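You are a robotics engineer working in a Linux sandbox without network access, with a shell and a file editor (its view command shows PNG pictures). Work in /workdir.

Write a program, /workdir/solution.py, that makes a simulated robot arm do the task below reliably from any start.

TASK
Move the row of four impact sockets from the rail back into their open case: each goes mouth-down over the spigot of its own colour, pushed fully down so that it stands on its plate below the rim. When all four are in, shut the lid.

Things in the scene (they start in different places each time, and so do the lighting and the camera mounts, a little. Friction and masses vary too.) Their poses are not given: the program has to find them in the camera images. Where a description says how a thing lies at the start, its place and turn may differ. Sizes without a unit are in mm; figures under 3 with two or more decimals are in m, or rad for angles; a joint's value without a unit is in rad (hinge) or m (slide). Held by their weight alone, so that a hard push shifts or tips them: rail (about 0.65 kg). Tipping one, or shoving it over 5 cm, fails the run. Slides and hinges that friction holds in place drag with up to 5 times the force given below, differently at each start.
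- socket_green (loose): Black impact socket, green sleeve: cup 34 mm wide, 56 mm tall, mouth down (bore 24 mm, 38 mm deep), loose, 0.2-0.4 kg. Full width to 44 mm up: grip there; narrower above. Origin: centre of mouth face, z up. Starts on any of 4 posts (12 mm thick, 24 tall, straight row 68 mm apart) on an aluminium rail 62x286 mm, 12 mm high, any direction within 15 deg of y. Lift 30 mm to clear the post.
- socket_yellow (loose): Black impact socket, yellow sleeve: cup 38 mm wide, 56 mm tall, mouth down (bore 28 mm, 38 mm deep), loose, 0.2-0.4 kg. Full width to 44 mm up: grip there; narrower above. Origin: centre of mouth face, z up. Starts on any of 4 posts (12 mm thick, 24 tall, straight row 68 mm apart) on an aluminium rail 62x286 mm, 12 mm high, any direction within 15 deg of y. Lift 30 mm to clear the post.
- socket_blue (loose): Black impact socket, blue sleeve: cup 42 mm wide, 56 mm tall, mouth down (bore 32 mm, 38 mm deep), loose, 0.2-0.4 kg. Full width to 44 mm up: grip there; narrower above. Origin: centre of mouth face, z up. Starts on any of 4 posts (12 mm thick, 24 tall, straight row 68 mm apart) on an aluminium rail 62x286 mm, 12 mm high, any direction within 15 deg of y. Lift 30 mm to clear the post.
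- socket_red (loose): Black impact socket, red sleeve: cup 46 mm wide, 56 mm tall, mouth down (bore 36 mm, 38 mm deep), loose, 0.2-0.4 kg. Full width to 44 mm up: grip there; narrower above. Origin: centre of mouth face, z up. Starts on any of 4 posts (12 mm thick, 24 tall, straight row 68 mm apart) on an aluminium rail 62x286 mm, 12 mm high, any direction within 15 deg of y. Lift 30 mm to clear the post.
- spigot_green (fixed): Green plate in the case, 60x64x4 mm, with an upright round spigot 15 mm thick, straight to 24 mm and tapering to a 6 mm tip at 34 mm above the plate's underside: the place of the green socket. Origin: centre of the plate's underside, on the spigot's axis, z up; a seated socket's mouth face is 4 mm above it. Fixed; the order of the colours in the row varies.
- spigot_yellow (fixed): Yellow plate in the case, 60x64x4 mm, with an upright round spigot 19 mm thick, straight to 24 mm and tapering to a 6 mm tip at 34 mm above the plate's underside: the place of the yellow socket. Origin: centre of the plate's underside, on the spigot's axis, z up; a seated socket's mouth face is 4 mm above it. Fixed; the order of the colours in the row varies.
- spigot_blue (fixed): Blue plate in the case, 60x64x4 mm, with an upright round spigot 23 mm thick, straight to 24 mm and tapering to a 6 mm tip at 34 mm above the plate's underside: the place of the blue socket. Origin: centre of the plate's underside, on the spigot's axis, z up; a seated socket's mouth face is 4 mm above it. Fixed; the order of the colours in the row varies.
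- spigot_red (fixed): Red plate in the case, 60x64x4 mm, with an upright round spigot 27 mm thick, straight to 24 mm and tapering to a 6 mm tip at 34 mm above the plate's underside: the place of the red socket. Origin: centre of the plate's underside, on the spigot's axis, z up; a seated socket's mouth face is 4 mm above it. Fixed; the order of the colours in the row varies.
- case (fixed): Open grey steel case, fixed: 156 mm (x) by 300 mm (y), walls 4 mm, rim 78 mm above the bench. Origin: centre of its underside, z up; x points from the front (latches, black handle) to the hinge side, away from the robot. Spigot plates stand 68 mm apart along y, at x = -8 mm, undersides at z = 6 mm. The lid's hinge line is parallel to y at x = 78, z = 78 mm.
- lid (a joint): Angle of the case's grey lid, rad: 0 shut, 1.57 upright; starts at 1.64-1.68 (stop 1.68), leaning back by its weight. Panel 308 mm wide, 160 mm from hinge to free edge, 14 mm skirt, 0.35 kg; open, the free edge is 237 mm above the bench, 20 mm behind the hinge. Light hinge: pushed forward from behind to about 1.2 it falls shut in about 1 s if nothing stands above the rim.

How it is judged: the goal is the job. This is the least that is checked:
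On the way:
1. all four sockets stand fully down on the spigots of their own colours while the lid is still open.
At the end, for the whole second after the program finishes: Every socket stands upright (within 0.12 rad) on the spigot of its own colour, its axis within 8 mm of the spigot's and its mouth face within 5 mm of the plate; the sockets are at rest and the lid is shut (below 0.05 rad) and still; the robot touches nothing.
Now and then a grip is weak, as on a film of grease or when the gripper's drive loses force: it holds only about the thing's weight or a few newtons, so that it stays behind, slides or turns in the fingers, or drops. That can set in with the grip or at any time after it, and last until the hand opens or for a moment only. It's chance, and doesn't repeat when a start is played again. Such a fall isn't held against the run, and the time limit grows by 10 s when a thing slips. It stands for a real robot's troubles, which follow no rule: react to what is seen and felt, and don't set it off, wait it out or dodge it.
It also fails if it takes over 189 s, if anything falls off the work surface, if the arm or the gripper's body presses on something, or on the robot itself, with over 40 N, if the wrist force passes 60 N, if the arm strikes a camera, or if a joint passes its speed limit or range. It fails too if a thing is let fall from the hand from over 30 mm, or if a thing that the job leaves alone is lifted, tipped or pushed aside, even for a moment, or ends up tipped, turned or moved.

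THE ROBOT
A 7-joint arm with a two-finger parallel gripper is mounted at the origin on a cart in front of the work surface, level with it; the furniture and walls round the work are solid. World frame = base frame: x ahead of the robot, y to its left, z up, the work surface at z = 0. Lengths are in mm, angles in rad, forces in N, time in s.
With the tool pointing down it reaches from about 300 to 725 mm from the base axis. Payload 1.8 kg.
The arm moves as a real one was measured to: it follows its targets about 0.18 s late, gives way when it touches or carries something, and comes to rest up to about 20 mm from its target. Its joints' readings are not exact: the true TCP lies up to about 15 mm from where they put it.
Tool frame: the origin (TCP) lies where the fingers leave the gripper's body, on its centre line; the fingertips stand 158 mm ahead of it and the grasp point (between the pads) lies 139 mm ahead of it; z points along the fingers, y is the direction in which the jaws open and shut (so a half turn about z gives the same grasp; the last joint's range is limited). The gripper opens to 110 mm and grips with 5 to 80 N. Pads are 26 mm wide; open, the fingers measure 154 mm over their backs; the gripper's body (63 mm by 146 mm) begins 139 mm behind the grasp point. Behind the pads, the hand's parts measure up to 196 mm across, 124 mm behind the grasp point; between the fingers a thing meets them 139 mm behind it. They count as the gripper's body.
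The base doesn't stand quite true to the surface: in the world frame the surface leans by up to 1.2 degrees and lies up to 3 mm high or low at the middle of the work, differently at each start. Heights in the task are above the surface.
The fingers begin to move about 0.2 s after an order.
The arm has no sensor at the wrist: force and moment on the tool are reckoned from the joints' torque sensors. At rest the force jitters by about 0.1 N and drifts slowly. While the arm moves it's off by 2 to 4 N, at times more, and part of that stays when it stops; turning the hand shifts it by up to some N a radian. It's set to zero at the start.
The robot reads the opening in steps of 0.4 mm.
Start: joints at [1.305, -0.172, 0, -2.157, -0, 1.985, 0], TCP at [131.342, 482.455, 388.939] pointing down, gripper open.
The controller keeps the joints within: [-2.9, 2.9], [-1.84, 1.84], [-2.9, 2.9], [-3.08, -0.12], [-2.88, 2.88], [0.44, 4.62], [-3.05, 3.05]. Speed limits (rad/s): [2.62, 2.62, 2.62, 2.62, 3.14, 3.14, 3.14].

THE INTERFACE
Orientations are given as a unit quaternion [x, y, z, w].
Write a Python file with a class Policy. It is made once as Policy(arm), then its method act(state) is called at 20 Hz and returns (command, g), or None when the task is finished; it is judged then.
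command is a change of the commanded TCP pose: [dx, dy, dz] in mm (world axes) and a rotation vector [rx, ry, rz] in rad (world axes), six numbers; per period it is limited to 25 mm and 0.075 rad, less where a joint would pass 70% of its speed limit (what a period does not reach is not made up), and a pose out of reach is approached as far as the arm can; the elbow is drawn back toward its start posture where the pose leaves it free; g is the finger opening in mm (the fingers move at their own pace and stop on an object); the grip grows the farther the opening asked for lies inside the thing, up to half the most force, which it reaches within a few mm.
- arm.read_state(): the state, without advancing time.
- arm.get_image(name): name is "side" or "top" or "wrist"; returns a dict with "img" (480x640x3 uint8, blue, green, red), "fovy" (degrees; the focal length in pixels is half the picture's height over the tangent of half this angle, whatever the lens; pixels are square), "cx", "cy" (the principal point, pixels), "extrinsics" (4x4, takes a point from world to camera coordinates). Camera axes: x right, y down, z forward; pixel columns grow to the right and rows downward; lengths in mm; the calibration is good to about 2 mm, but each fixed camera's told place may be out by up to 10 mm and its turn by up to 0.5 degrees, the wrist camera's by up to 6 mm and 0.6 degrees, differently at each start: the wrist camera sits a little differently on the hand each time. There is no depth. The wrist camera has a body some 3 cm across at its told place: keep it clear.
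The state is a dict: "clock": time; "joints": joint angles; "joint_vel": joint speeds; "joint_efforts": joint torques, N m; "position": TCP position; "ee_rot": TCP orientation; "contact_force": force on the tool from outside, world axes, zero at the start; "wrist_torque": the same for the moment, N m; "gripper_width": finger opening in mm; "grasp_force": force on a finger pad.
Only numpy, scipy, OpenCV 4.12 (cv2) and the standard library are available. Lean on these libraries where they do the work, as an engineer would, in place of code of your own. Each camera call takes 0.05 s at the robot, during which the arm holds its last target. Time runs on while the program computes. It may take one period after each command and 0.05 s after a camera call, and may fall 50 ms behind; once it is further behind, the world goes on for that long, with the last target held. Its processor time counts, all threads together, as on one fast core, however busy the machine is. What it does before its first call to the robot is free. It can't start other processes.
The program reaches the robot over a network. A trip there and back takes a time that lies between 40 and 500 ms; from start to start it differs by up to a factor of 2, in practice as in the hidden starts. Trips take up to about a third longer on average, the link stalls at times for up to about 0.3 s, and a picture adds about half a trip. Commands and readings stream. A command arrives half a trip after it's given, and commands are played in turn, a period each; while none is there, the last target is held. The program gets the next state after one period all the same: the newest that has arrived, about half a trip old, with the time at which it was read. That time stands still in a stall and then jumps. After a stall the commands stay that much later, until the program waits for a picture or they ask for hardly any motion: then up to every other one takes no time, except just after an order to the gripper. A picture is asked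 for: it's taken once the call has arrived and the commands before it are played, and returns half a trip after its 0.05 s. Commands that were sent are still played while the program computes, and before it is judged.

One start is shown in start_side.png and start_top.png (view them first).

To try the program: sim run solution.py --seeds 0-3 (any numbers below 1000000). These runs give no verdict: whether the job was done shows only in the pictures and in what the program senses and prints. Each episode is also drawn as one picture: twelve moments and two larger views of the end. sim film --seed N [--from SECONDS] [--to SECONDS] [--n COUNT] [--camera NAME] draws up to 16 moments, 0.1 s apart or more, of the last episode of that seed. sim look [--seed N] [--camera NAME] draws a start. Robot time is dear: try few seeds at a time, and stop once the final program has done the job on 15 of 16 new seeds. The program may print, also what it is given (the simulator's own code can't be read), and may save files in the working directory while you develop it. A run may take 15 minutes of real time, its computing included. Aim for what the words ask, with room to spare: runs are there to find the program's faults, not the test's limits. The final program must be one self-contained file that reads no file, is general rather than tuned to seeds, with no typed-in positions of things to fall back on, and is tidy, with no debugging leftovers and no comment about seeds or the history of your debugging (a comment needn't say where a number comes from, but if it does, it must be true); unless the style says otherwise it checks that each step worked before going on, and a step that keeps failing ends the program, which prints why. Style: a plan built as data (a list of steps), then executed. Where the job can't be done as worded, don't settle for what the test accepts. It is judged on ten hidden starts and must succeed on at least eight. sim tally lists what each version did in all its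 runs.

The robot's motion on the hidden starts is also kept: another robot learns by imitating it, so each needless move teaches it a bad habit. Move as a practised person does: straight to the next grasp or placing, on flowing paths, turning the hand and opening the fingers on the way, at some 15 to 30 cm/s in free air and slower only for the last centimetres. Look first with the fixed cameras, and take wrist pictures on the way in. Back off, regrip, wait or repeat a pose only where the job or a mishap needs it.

```bash
cd /workdir; ls -la; sim --help; nproc; python3 -V
```

View /workdir/start_side.png

View /workdir/start_top.png

```text
total 800
drwxr-xr-x  3 agent agent   4096 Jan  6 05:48 .
drwxr-xr-x 23 root  root    4096 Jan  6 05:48 ..
drwxr-xr-x  2 agent agent   4096 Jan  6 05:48 pics
-rw-r--r--  1 agent agent 412848 Jan  1  1970 start_side.png
-rw-r--r--  1 agent agent 390806 Jan  1  1970 start_top.png
usage: sim [-h] {run,look,film,tally} ...

positional arguments:
  {run,look,film,tally}

options:
  -h, --help            show this help message and exit
4
Python 3.13.15
```

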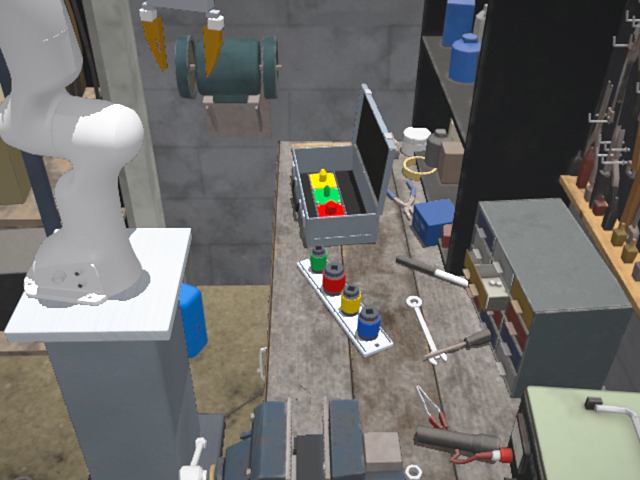

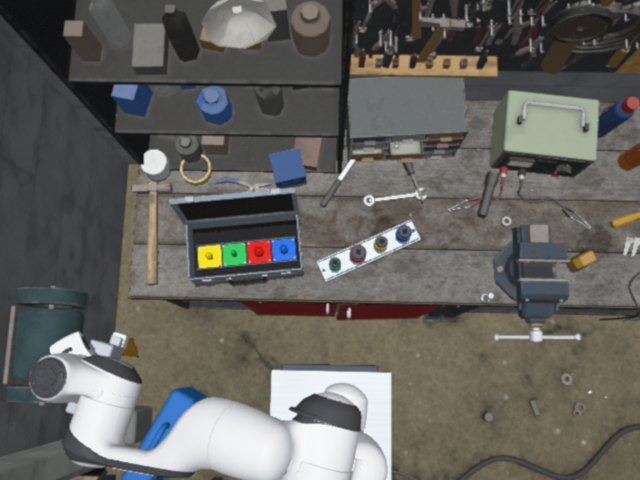

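```bash
cd /workdir; for c in run look film tally; do sim $c --help; done; ls pics; python3 -c "import numpy,scipy,cv2;print(numpy.__version__,scipy.__version__,cv2.__version__)"; python3 -c "import matplotlib"; for s in 1 2 3; do sim look --seed $s; done; sim look --seed 1 --camera wrist
```

```text
usage: sim run [-h] [--seeds SEEDS] [--film] program

positional arguments:
  program

options:
  -h, --help     show this help message and exit
  --seeds SEEDS
  --film
usage: sim look [-h] [--seed SEED] [--camera CAMERA]

options:
  -h, --help       show this help message and exit
  --seed SEED
  --camera CAMERA
usage: sim film [-h] [--seed SEED] [--from START] [--to STOP] [--n N]
                [--camera CAMERA]

options:
  -h, --help       show this help message and exit
  --seed SEED
  --from START
  --to STOP
  --n N
  --camera CAMERA
usage: sim tally [-h] [program]

positional arguments:
  program

options:
  -h, --help  show this help message and exit
2.3.5 1.16.1 4.12.0
picture: /workdir/pics/look_1.png
picture: /workdir/pics/look_2.png
picture: /workdir/pics/look_3.png
picture: /workdir/pics/look_4.png
Traceback (most recent call last):
  File "<string>", line 1, in <module>
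    import matplotlib
ModuleNotFoundError: No module named 'matplotlib'
```

View /workdir/pics/look_1.png

View /workdir/pics/look_2.png

View /workdir/pics/look_3.png

View /workdir/pics/look_4.png

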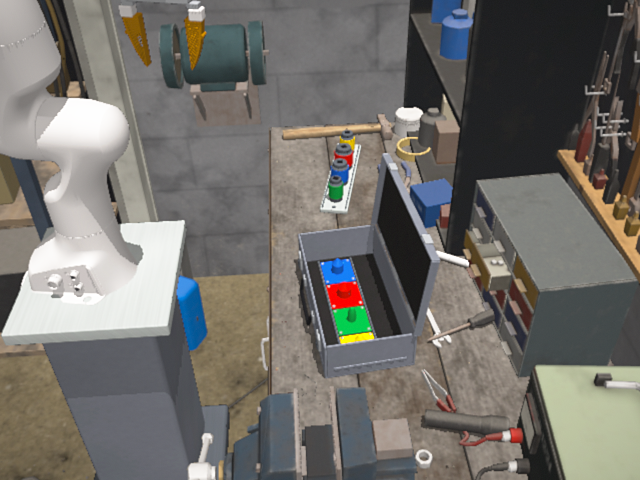

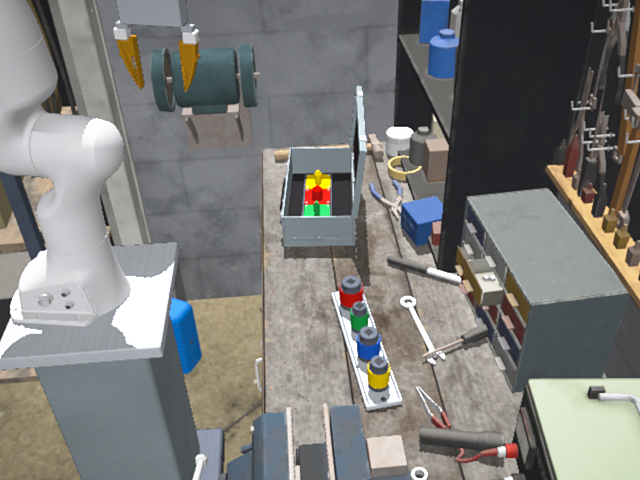

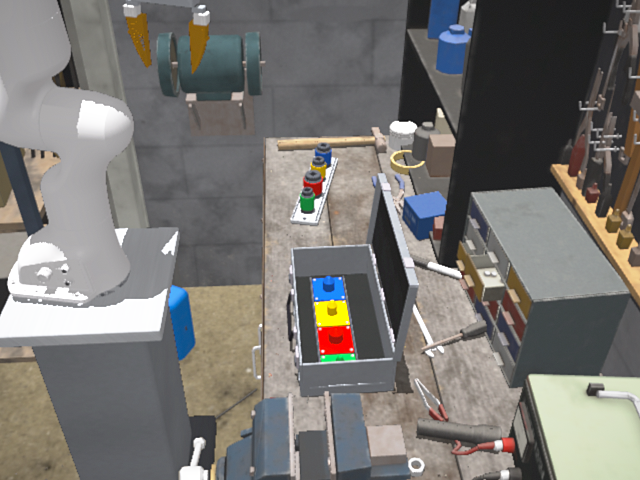

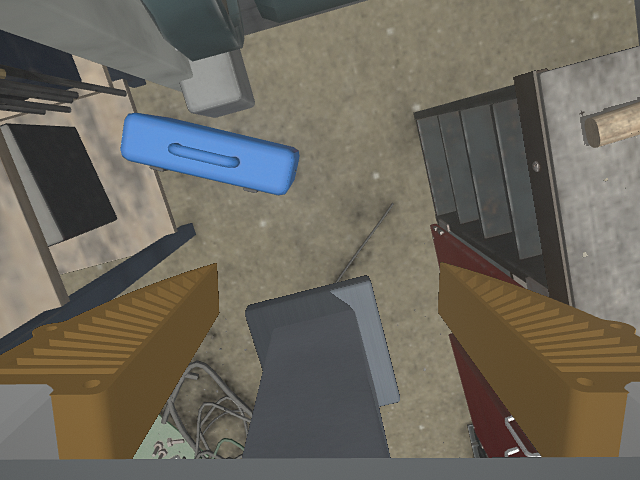

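```bash
cd /workdir; mkdir -p d; cat > probe0.py <<'E'
import numpy as np, pickle, time, os
class Policy:
    def __init__(s, arm): s.arm=arm
    def act(s, st):
        np.set_printoptions(precision=3,suppress=True)
        out={'st':st}
        for n in ('top','side','wrist'):
            out[n]=s.arm.get_image(n)
            print(n,{k:v for k,v in out[n].items() if k!='img'}, s.arm.read_state()['clock'])
        print(st)
        pickle.dump(out,open('/workdir/d/s_%d.pkl'%time.time_ns(),'wb'))
        return None
E
sim run probe0.py --seeds 0-1; sim run probe0.py --seeds 2-7 >/dev/null; ls d pics
```

```text
seed 0: ran (2.31 s)
  peaks (forces smoothed over 0.04 s; joint_speed as a share of its limit): {'wrist_N': 0.04, 'joint_speed': 0.0}
  printed:
    top {'fovy': 40.827229158146935, 'cx': 315.76138990419867, 'cy': 241.34647449683007, 'extrinsics': array([[  -0.   ,   -1.   ,   -0.009,   45.149],
           [  -0.984,    0.002,   -0.18 ,  501.011],
           [   0.18 ,    0.009,   -0.984, 1687.178],
           [   0.   ,    0.   ,    0.   ,    1.   ]])} 0.2333
    side {'fovy': 40.13726053364417, 'cx': 335.1879748701009, 'cy': 229.86617233683899, 'extrinsics': array([[   0.995,   -0.101,   -0.024, -465.938],
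           [  -0.078,   -0.58 ,   -0.811,  112.389],
           [   0.068,    0.808,   -0.585, 1304.396],
           [   0.   ,    0.   ,    0.   ,    1.   ]])} 0.5583
    wrist {'fovy': 55.22538441583516, 'cx': 319.60257691899284, 'cy': 240.45483838299896, 'extrinsics': array([[  0.965,  -0.263,  -0.   ,   9.056],
           [ -0.257,  -0.943,   0.212, 461.862],
           [ -0.056,  -0.204,  -0.977, 558.007],
           [  0.   ,   0.   ,   0.   ,   1.   ]])} 0.9167
    {'clock': 0.0, 'joints': array([ 1.305, -0.163,  0.   , -2.156,  0.   ,  1.985,  0.   ]), 'joint_vel': array([-0.002, -0.001, -0.002, -0.   ,  0.001,  0.003,  0.001]), 'joint_efforts': array([ -0.103, -28.953,  -0.285,  25.822,   0.74 ,   2.791,  -0.03 ]), 'position': array([131.512, 483.081, 384.474]), 'ee_rot': array([ 0.795,  0.607, -0.003,  0.003]), 'contact_force': array([0., 0., 0.]), 'wrist_torque': array([-0.004, -0.003, -0.007]), 'grasp_force': 0.0, 'gripper_width': 110.376}
seed 1: ran (2.07 s)
  peaks (forces smoothed over 0.04 s; joint_speed as a share of its limit): {'wrist_N': 0.06, 'joint_speed': 0.0}
  printed:
    top {'fovy': 40.827229158146935, 'cx': 315.76138990419867, 'cy': 241.34647449683007, 'extrinsics': array([[  -0.019,   -1.   ,    0.   ,   44.696],
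           [  -0.989,    0.019,   -0.146,  463.09 ],
           [   0.146,   -0.003,   -0.989, 1694.854],
           [   0.   ,    0.   ,    0.   ,    1.   ]])} 0.175
    side {'fovy': 40.13726053364417, 'cx': 335.1879748701009, 'cy': 229.86617233683899, 'extrinsics': array([[   0.996,   -0.082,   -0.027, -473.753],
           [  -0.072,   -0.619,   -0.782,   84.988],
           [   0.047,    0.781,   -0.623, 1324.588],
           [   0.   ,    0.   ,    0.   ,    1.   ]])} 0.4417
    wrist {'fovy': 55.22538441583516, 'cx': 319.60257691899284, 'cy': 240.45483838299896, 'extrinsics': array([[  0.965,  -0.263,  -0.   ,   9.055],
           [ -0.257,  -0.943,   0.212, 461.86 ],
           [ -0.056,  -0.204,  -0.977, 558.001],
           [  0.   ,   0.   ,   0.   ,   1.   ]])} 0.6833
    {'clock': 0.0, 'joints': array([ 1.305, -0.162, -0.   , -2.156,  0.   ,  1.985, -0.   ]), 'joint_vel': array([-0.002,  0.   ,  0.002,  0.002,  0.001,  0.001,  0.001]), 'joint_efforts': array([ -0.455, -28.473,  -0.686,  25.951,   0.739,   2.848,  -0.031]), 'position': array([131.517, 483.089, 384.448]), 'ee_rot': array([ 0.795,  0.607, -0.003,  0.003]), 'contact_force': array([0., 0., 0.]), 'wrist_torque': array([ 0.007, -0.015,  0.004]), 'grasp_force': 0.0, 'gripper_width': 110.376}
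2 run
d:
s_1799214543102884751.pkl
s_1799214543801472327.pkl
s_1799214549906824367.pkl
s_1799214549929690585.pkl
s_1799214552520429967.pkl
s_1799214552857993086.pkl
s_1799214556224645005.pkl
s_1799214556468672445.pkl

pics:
look_1.png
look_2.png
look_3.png
look_4.png
```

```bash
cd /workdir; sim tally; cat > v0.py <<'E'
import pickle,glob,cv2,numpy as np
from scipy.spatial.transform import Rotation as R
np.set_printoptions(precision=3,suppress=True)
ims=[]
for f in sorted(glob.glob('d/s_*.pkl')):
    d=pickle.load(open(f,'rb'))
    ims.append(cv2.resize(d['top']['img'][140:340,120:480],None,fx=2.5,fy=2.5,interpolation=cv2.INTER_CUBIC))
    st=d['st'];T=np.eye(4);T[:3,:3]=R.from_quat(st['ee_rot']).as_matrix();T[:3,3]=st['position']
    print(np.linalg.inv(T)@np.linalg.inv(d['wrist']['extrinsics']))
    print([np.linalg.inv(d[n]['extrinsics'])[:3,3] for n in ('top','side')])
print(T)
cv2.imwrite('m.png',np.vstack([np.hstack(ims[i:i+2]) for i in range(0,8,2)]))
E
python3 v0.py
```

View /workdir/m.png

```text
version 1, probe0.py: 8 runs, on seeds 0-7; peak wrist force 0 N, highest fall 0 mm, largest shift of a thing to be left alone 0 mm
The program as it stands hasn't run.
[[ -0.     -0.979  -0.203  68.3  ]
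 [  1.     -0.     -0.     -8.726]
 [  0.     -0.203   0.979 -63.732]
 [  0.      0.      0.      1.   ]]
[array([ 211.381,   40.863, 1744.314]), array([  415.466, -1020.852,   878.32 ])]
[[ -0.     -0.979  -0.203  68.301]
 [  1.     -0.     -0.     -8.726]
 [  0.     -0.203   0.979 -63.726]
 [  0.      0.      0.      1.   ]]
[array([ 188.309,   28.653, 1750.239]), array([  383.527, -1035.843,   843.276])]
[[ -0.     -0.979  -0.203  68.296]
 [  1.     -0.     -0.     -8.732]
 [  0.     -0.203   0.979 -63.729]
 [  0.      0.      0.      1.   ]]
[array([ 166.073,    4.926, 1771.171]), array([  404.073, -1036.391,   856.255])]
[[ -0.     -0.979  -0.203  68.298]
 [  1.     -0.     -0.     -8.73 ]
 [  0.     -0.203   0.979 -63.73 ]
 [  0.      0.      0.      1.   ]]
[array([ 152.088,   19.188, 1758.484]), array([  365.617, -1030.045,   858.619])]
[[ -0.     -0.979  -0.203  68.3  ]
 [  1.     -0.     -0.     -8.72 ]
 [  0.     -0.203   0.979 -63.73 ]
 [  0.      0.      0.      1.   ]]
[array([ 205.947,   42.709, 1740.885]), array([  400.123, -1018.811,   884.456])]
[[ -0.     -0.979  -0.203  68.299]
 [  1.     -0.     -0.     -8.735]
 [  0.     -0.203   0.979 -63.729]
 [  0.      0.      0.      1.   ]]
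[array([ 161.874,    5.701, 1764.846]), array([  409.998, -1047.084,   844.918])]
[[ -0.     -0.979  -0.203  68.301]
 [  1.     -0.     -0.     -8.722]
 [  0.     -0.203   0.979 -63.742]
 [  0.      0.      0.      1.   ]]
[array([ 166.571,   17.562, 1736.006]), array([  376.173, -1056.834,   831.98 ])]
[[ -0.     -0.979  -0.203  68.299]
 [  1.     -0.     -0.     -8.728]
 [  0.     -0.203   0.979 -63.729]
 [  0.      0.      0.      1.   ]]
[array([ 192.499,   12.149, 1776.191]), array([  396.996, -1030.758,   879.794])]
[[  0.263   0.965  -0.002 131.517]
 [  0.965  -0.263  -0.008 483.087]
 [ -0.009   0.     -1.    384.458]
 [  0.      0.      0.      1.   ]]
```

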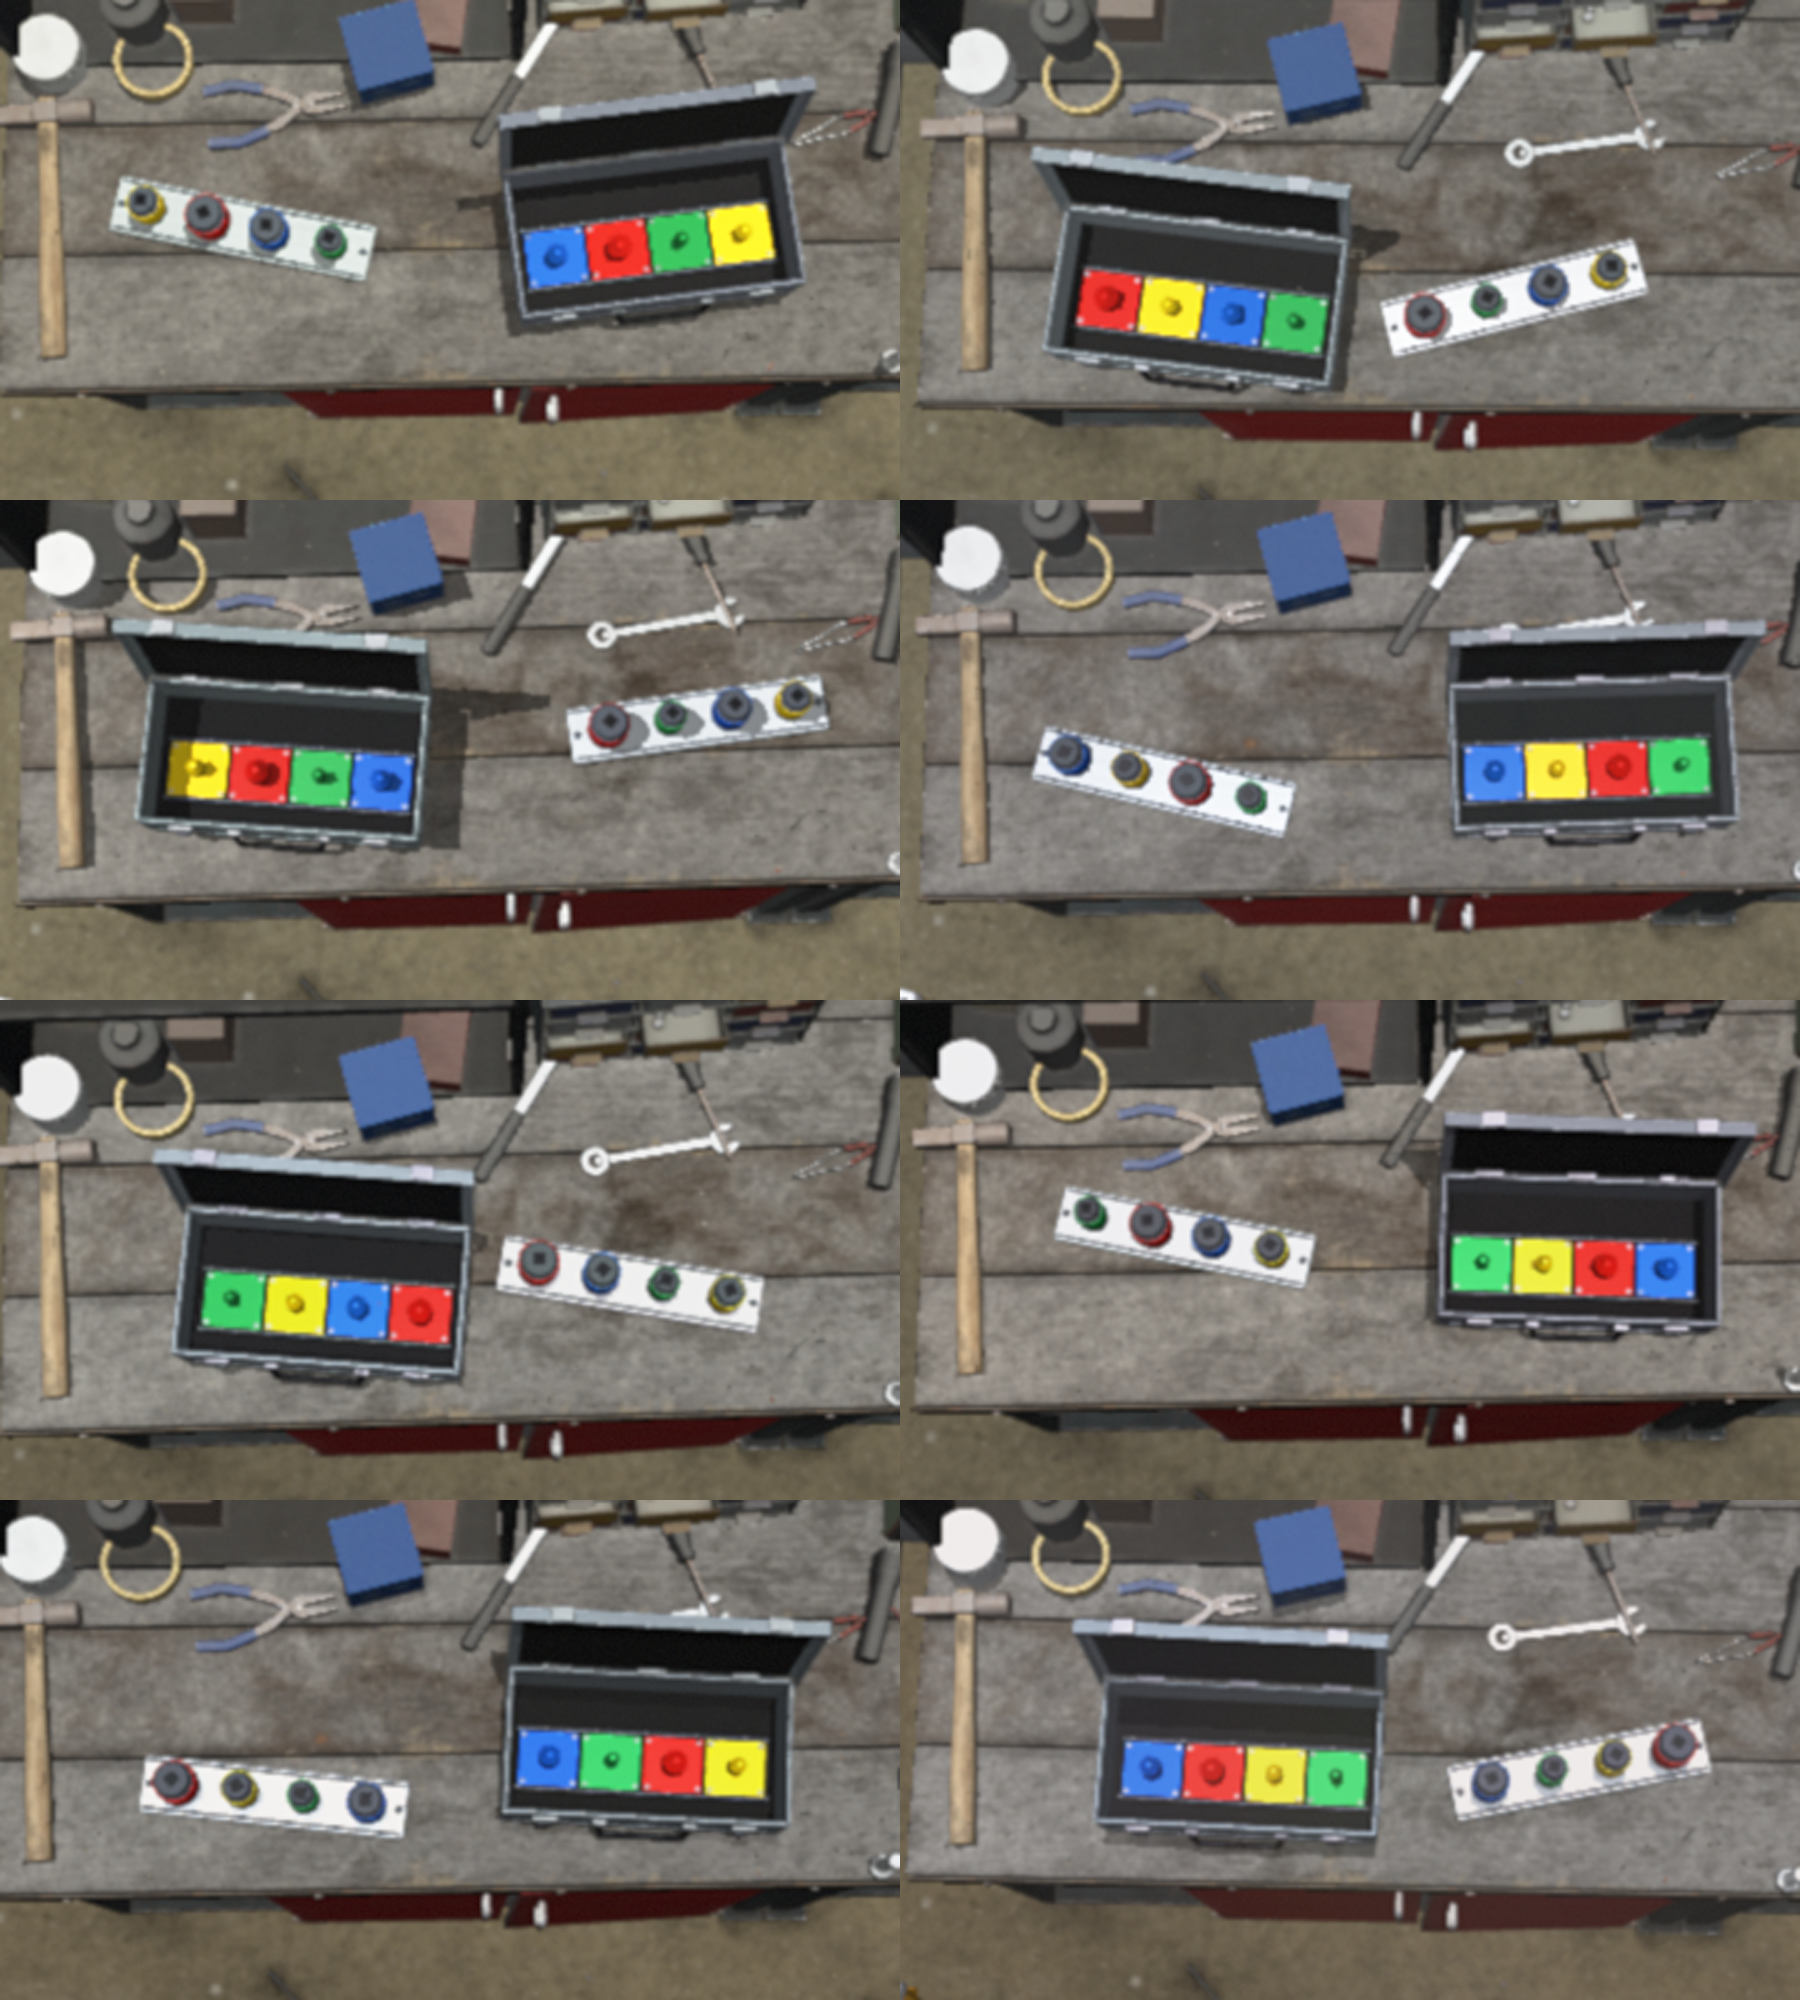

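```bash
cd /workdir; cat > v1.py <<'E'
import pickle,glob,cv2,numpy as np
np.set_printoptions(precision=1,suppress=True)
def K(p):
    f=240/np.tan(np.radians(p['fovy'])/2); return np.array([[f,0,p['cx']],[0,f,p['cy']],[0,0,1]])
HUE={'red':0,'yellow':27,'green':68,'blue':109}
ims=[]
for f in sorted(glob.glob('d/s_*.pkl')):
    d=pickle.load(open(f,'rb'));p=d['top']
    P=K(p)@p['extrinsics'][:3]
    H=P@np.array([[0,-1,800],[-1,0,450],[0,0,10],[0,0,1.]])
    im=cv2.warpPerspective(p['img'],H,(900,450),flags=cv2.WARP_INVERSE_MAP|cv2.INTER_LINEAR)
    hsv=cv2.cvtColor(im,cv2.COLOR_BGR2HSV).astype(int)
    m=np.zeros_like(im)
    for c,h in HUE.items():
        k=(abs((hsv[...,0]-h+90)%180-90)<14)&(hsv[...,1]>90)&(hsv[...,2]>50)
        m[k]=cv2.cvtColor(np.uint8([[[h,255,255]]]),cv2.COLOR_HSV2BGR)[0,0]
        n,l,s,ce=cv2.connectedComponentsWithStats(k.astype(np.uint8))
        print(c,[(round(800-ce[i][1]),round(450-ce[i][0]),int(s[i,4]),np.median(hsv[l==i],0).astype(int).tolist()) for i in range(1,n) if s[i,4]>150 and ce[i][1]>150])
    ims.append(np.hstack([im,m]))
cv2.imwrite('m.png',np.vstack(ims[:4]))
E
python3 v1.py
```

View /workdir/m.png

```text
red [(501, 336, 467, [1, 141, 125]), (470, -103, 4175, [1, 211, 242])]
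yellow [(520, 404, 467, [25, 155, 146]), (485, -238, 4445, [29, 209, 254])]
green [(478, -170, 3877, [68, 178, 200]), (473, 206, 190, [68, 122, 107])]
blue [(487, 271, 398, [110, 133, 125]), (463, -34, 4296, [108, 195, 239])]
red [(457, 353, 4250, [1, 202, 232]), (423, 6, 239, [178, 115, 130])]
yellow [(480, -188, 354, [25, 137, 156]), (449, 285, 4351, [28, 204, 252])]
green [(432, 149, 4009, [68, 168, 193])]
blue [(440, 216, 4257, [109, 197, 230]), (460, -124, 321, [111, 129, 130])]
red [(632, -389, 172, [4, 96, 122]), (506, -93, 291, [177, 128, 119]), (481, 293, 4238, [1, 198, 230])]
yellow [(534, -296, 406, [24, 151, 149]), (488, 362, 4440, [25, 209, 198])]
green [(519, -161, 202, [69, 122, 109]), (474, 225, 3955, [68, 162, 206])]
blue [(525, -226, 388, [111, 139, 129]), (467, 156, 4458, [109, 188, 232])]
red [(466, -222, 4203, [1, 198, 234]), (443, 237, 273, [178, 127, 115])]
yellow [(464, -154, 4287, [28, 181, 252]), (464, 305, 318, [23, 146, 128])]
green [(468, -292, 4132, [69, 171, 215])]
blue [(481, 372, 438, [111, 138, 112]), (463, -85, 4320, [109, 175, 236])]
red [(609, -389, 202, [4, 98, 109]), (477, -26, 272, [0, 124, 124]), (442, 101, 4234, [1, 194, 234])]
yellow [(457, 237, 4113, [30, 209, 239]), (442, -223, 242, [27, 138, 116])]
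green [(464, 305, 4059, [69, 179, 208]), (456, -157, 154, [69, 118, 103])]
blue [(467, -91, 288, [109, 121, 116]), (449, 169, 4087, [107, 192, 237])]
red [(521, 288, 379, [0, 135, 113]), (474, -207, 4167, [1, 198, 234])]
yellow [(478, -139, 4154, [30, 182, 238]), (493, 156, 252, [27, 131, 122])]
green [(542, 355, 229, [69, 133, 93]), (482, -70, 4068, [69, 167, 226])]
blue [(507, 222, 299, [111, 126, 109]), (470, -275, 4271, [108, 192, 237])]
red [(630, -391, 273, [4, 98, 111]), (473, -188, 4241, [1, 196, 237]), (451, 340, 395, [177, 139, 116])]
yellow [(468, -257, 4431, [30, 202, 241]), (442, 274, 234, [26, 138, 119])]
green [(477, -120, 4050, [70, 174, 219])]
blue [(481, -52, 4466, [109, 197, 237]), (423, 140, 252, [111, 118, 117])]
red [(487, -283, 342, [1, 125, 118]), (458, 216, 4138, [1, 184, 234])]
yellow [(474, -218, 230, [24, 121, 125]), (457, 148, 4231, [29, 170, 237])]
green [(455, 80, 3928, [69, 158, 222])]
blue [(460, 286, 4182, [109, 178, 232]), (440, -87, 182, [112, 105, 116])]
```

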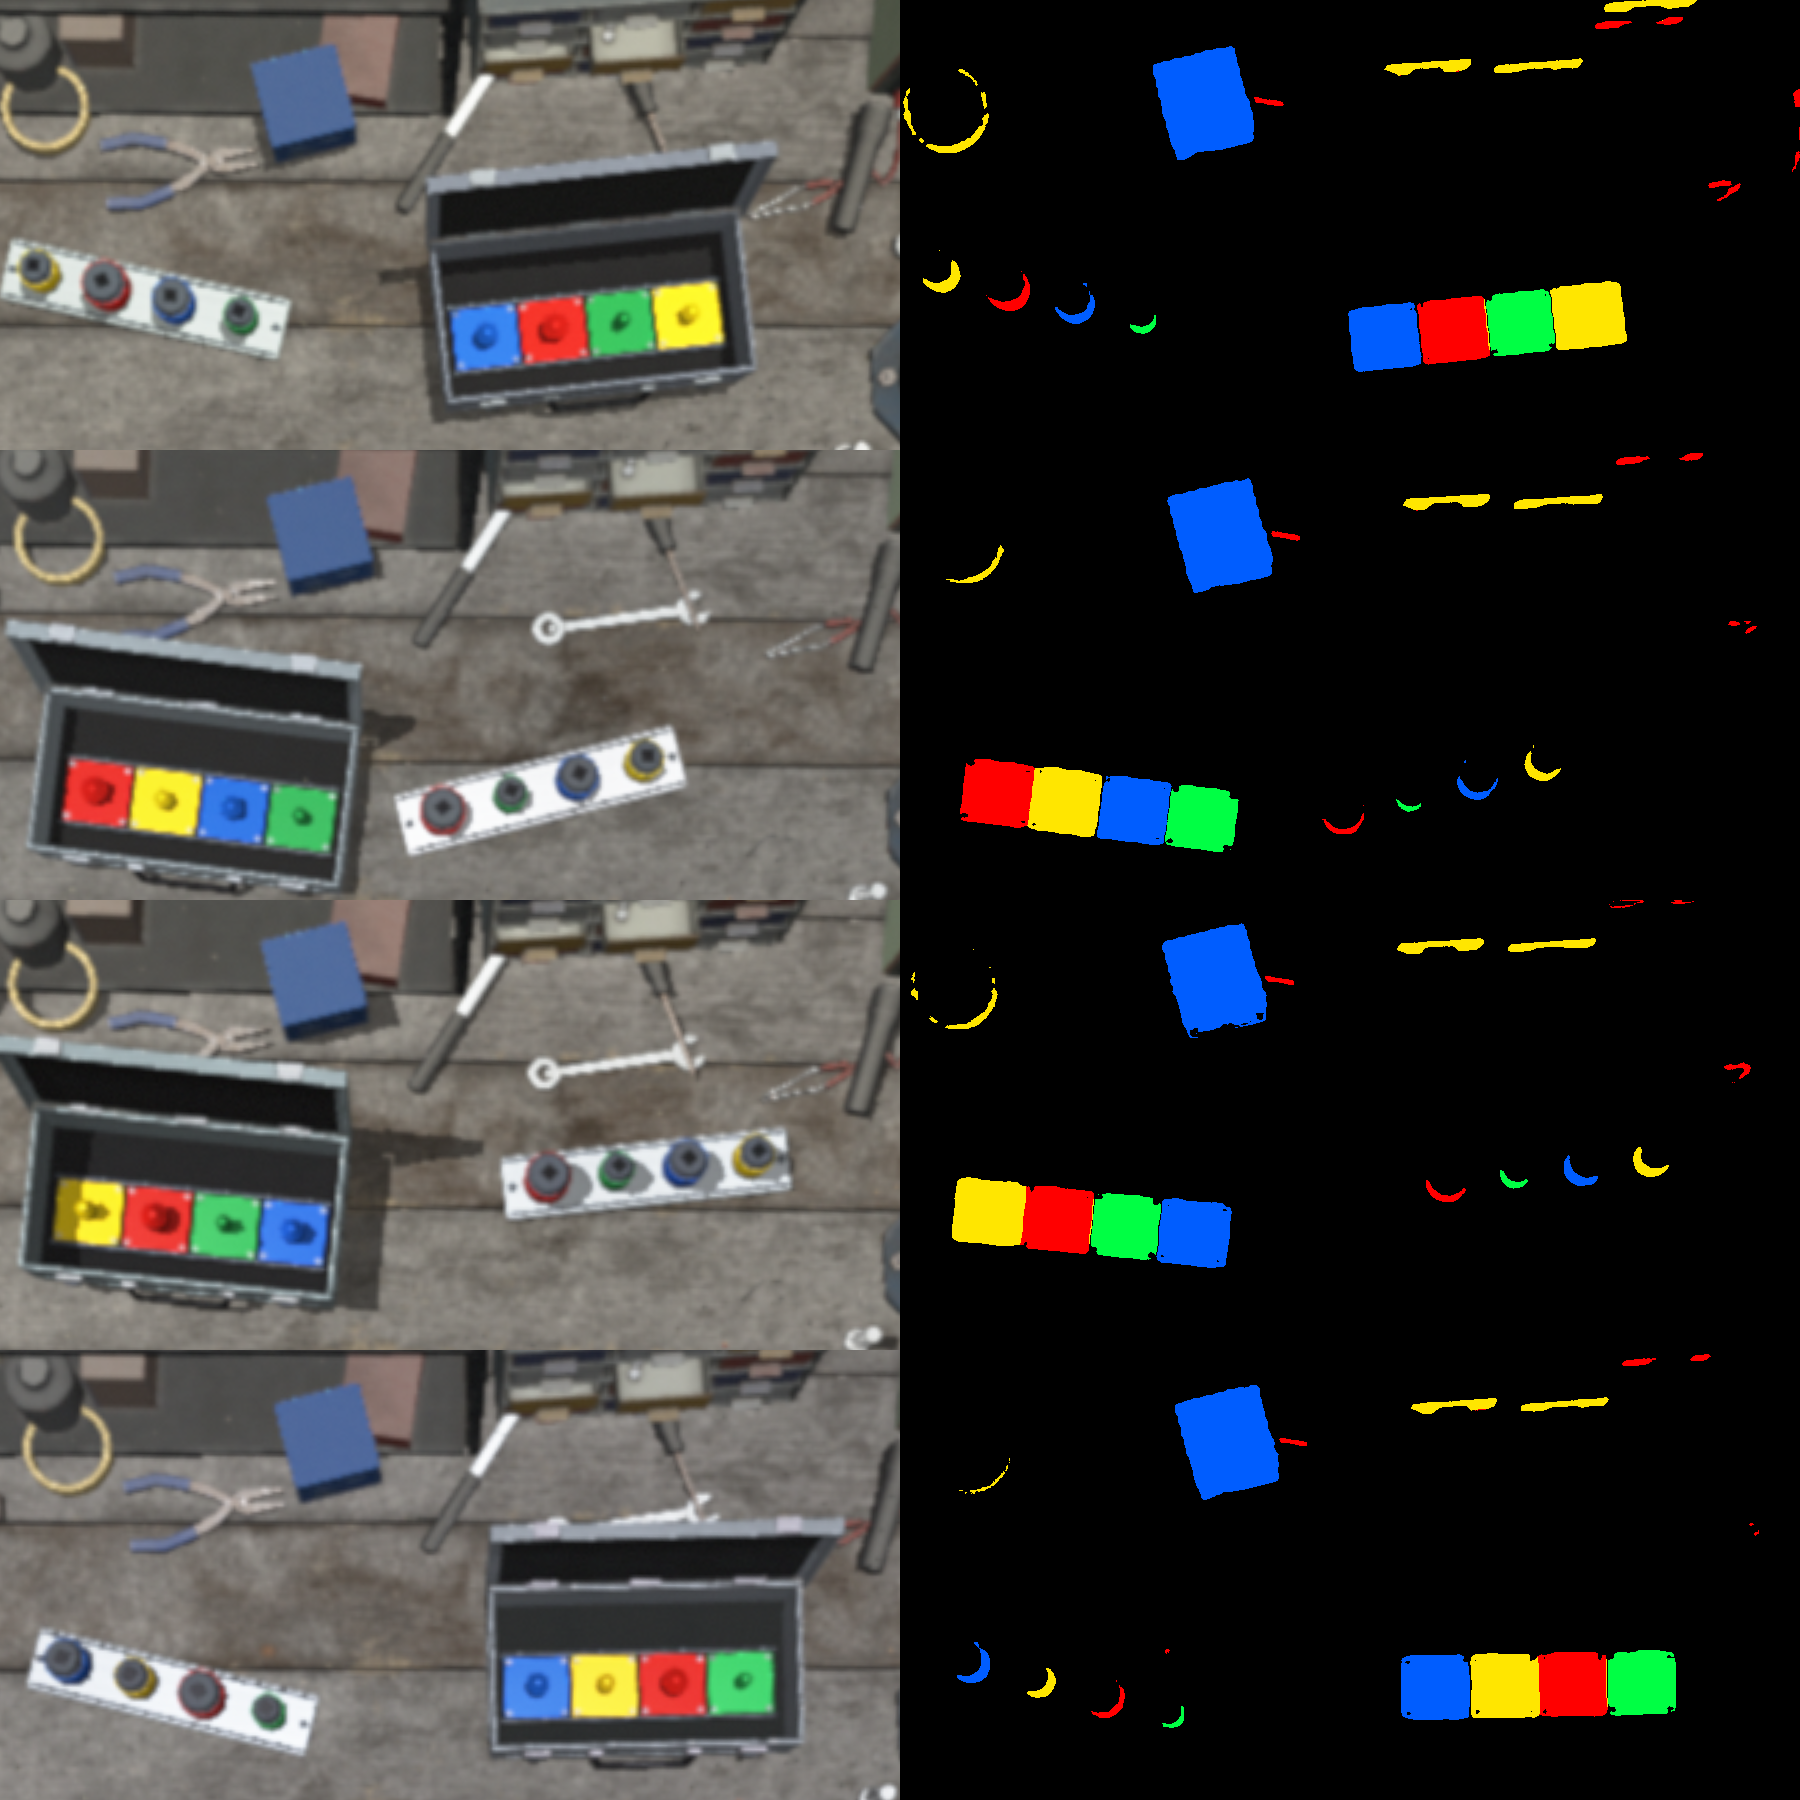

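```bash
cd /workdir; cat > probe1.py <<'E'
import numpy as np, pickle, time, cv2, itertools
from scipy.spatial.transform import Rotation as R
HUE={'red':0,'yellow':27,'green':68,'blue':109}
def K(p):
    f=240/np.tan(np.radians(p['fovy'])/2); return np.array([[f,0,p['cx']],[0,f,p['cy']],[0,0,1]])
def rows(p):
    P=K(p)@p['extrinsics'][:3]
    H=P@np.array([[0,-1,650],[-1,0,500],[0,0,10],[0,0,1.]])
    im=cv2.warpPerspective(p['img'],H,(1000,320),flags=cv2.WARP_INVERSE_MAP|cv2.INTER_LINEAR)
    hsv=cv2.cvtColor(im,cv2.COLOR_BGR2HSV).astype(int)
    big=[];sm=[]
    for c,h in HUE.items():
        k=(abs((hsv[...,0]-h+90)%180-90)<14)&(hsv[...,1]>80)&(hsv[...,2]>50)
        n,l,s,ce=cv2.connectedComponentsWithStats(k.astype(np.uint8))
        big.append([(650-ce[i][1],500-ce[i][0]) for i in range(1,n) if s[i,4]>2000])
        sm.append([(650-ce[i][1],500-ce[i][0]) for i in range(1,n) if 60<s[i,4]<1200])
    def best(c):
        def cost(q):
            q=np.array(sorted(q,key=lambda a:a[1]));d=np.diff(q,axis=0);return np.abs(np.linalg.norm(d,axis=1)-68).sum()+d.std(0).sum()
        return np.array(min(itertools.product(*c),key=cost))
    return best(big),best(sm)
def down(yaw): return R.from_euler('z',yaw)*R.from_matrix([[0,1,0],[1,0,0],[0,0,-1]])
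class Policy:
    def __init__(s, arm): s.arm=arm; s.g=s.run(); s.log=[]; s.pics=[]; s.p=np.array([131.342, 482.455, 388.939]); s.r=down(1.305-np.pi/2); s.w=110
    def act(s, st):
        s.st=st
        o=next(s.g,None)
        s.log.append((st,s.p.copy(),s.r.as_quat(),s.w))
        if o is None: pickle.dump((s.log,s.pics),open('/workdir/d/p1_%d.pkl'%time.time_ns(),'wb'))
        return o
    def pic(s,n='wrist'):
        p=s.arm.get_image(n);p['name']=n;p['st']=s.arm.read_state();p['i']=len(s.log);s.pics.append(p);return p
    def go(s,p,yaw,T,hold=0):
        p0,r0=s.p.copy(),s.r;dr=(down(yaw)*r0.inv()).as_rotvec();n=int(T*20)
        for i in range(1,n+1+int(hold*20)):
            u=min(1,i/n);u=u**3*(10-15*u+6*u*u)
            q=p0+(np.array(p)-p0)*u;r=R.from_rotvec(dr*u)*r0
            c=np.r_[q-s.p,(r*s.r.inv()).as_rotvec()];s.p,s.r=q,r
            yield c,s.w
    def run(s):
        pl,so=rows(s.pic('top'));s.pic();print(pl,so)
        a=so[0]+[15,0]
        s.w=80
        yield from s.go([*a,340],0,3,0); s.pic()
        yield from s.go([*a,340],0,.1,1); s.pic()
        yield from s.go([*a,270],0,.8,1); s.pic();s.pic('side')
        s.w=60
        yield from s.go([*a,330],0,.8,0.5); s.pic()
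        b=pl[0]-[25,0]
        yield from s.go([b[0],(a[1]+b[1])/2,420],0,1.5,0); s.pic()
        yield from s.go([*b,420],0,1.5,1); s.pic()
        yield from s.go([*b,320],0,1,1); s.pic();s.pic('side');s.pic('top')
        for d in ([3,0,0],[6,0,0],[9,0,0],[9,3,0],[9,6,0],[6,6,0],[3,6,0],[0,6,0],[0,6,-5]):
            yield from s.go(np.array([*b,320])+d,0,.2,.5)
        s.w=0
        yield from s.go([*b,320],0,.1,1.5); s.pic();s.pic('side')
E
sim run probe1.py --seeds 0-1; ls d pics
```

```text
seed 0: ran (27.44 s)
  peaks (forces smoothed over 0.04 s; joint_speed as a share of its limit): {'wrist_N': 1.22, 'joint_speed': 0.28}
  printed:
    [[457.27943558 353.01318529]
     [449.0215664  285.16049943]
     [431.66011168 148.61641175]
     [440.23799631 216.33056325]] [[ 423.68292683    6.20905923]
     [ 480.68948655 -187.83618582]
     [ 444.22368421  -58.49342105]
     [ 460.17195767 -124.28835979]]
seed 1: ran (26.1 s)
  peaks (forces smoothed over 0.04 s; joint_speed as a share of its limit): {'wrist_N': 1.4, 'joint_speed': 0.27}
  printed:
    [[ 470.34807283 -102.99314259]
     [ 484.78043333 -238.02568684]
     [ 477.63640948 -170.18860313]
     [ 463.16892357  -34.15813633]] [[501.94095238 336.25333333]
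     [519.73757455 404.71371769]
     [473.65517241 206.2887931 ]
     [487.73903509 271.77631579]]
seed 0 drawn, picture: /workdir/pics/film_10_0.png
seed 1 drawn, picture: /workdir/pics/film_10_1.png
2 run
d:
p1_1799214702152763493.pkl
p1_1799214702504664223.pkl
s_1799214543102884751.pkl
s_1799214543801472327.pkl
s_1799214549906824367.pkl
s_1799214549929690585.pkl
s_1799214552520429967.pkl
s_1799214552857993086.pkl
s_1799214556224645005.pkl
s_1799214556468672445.pkl

pics:
film_10_0.png
film_10_1.png
look_1.png
look_2.png
look_3.png
look_4.png
```

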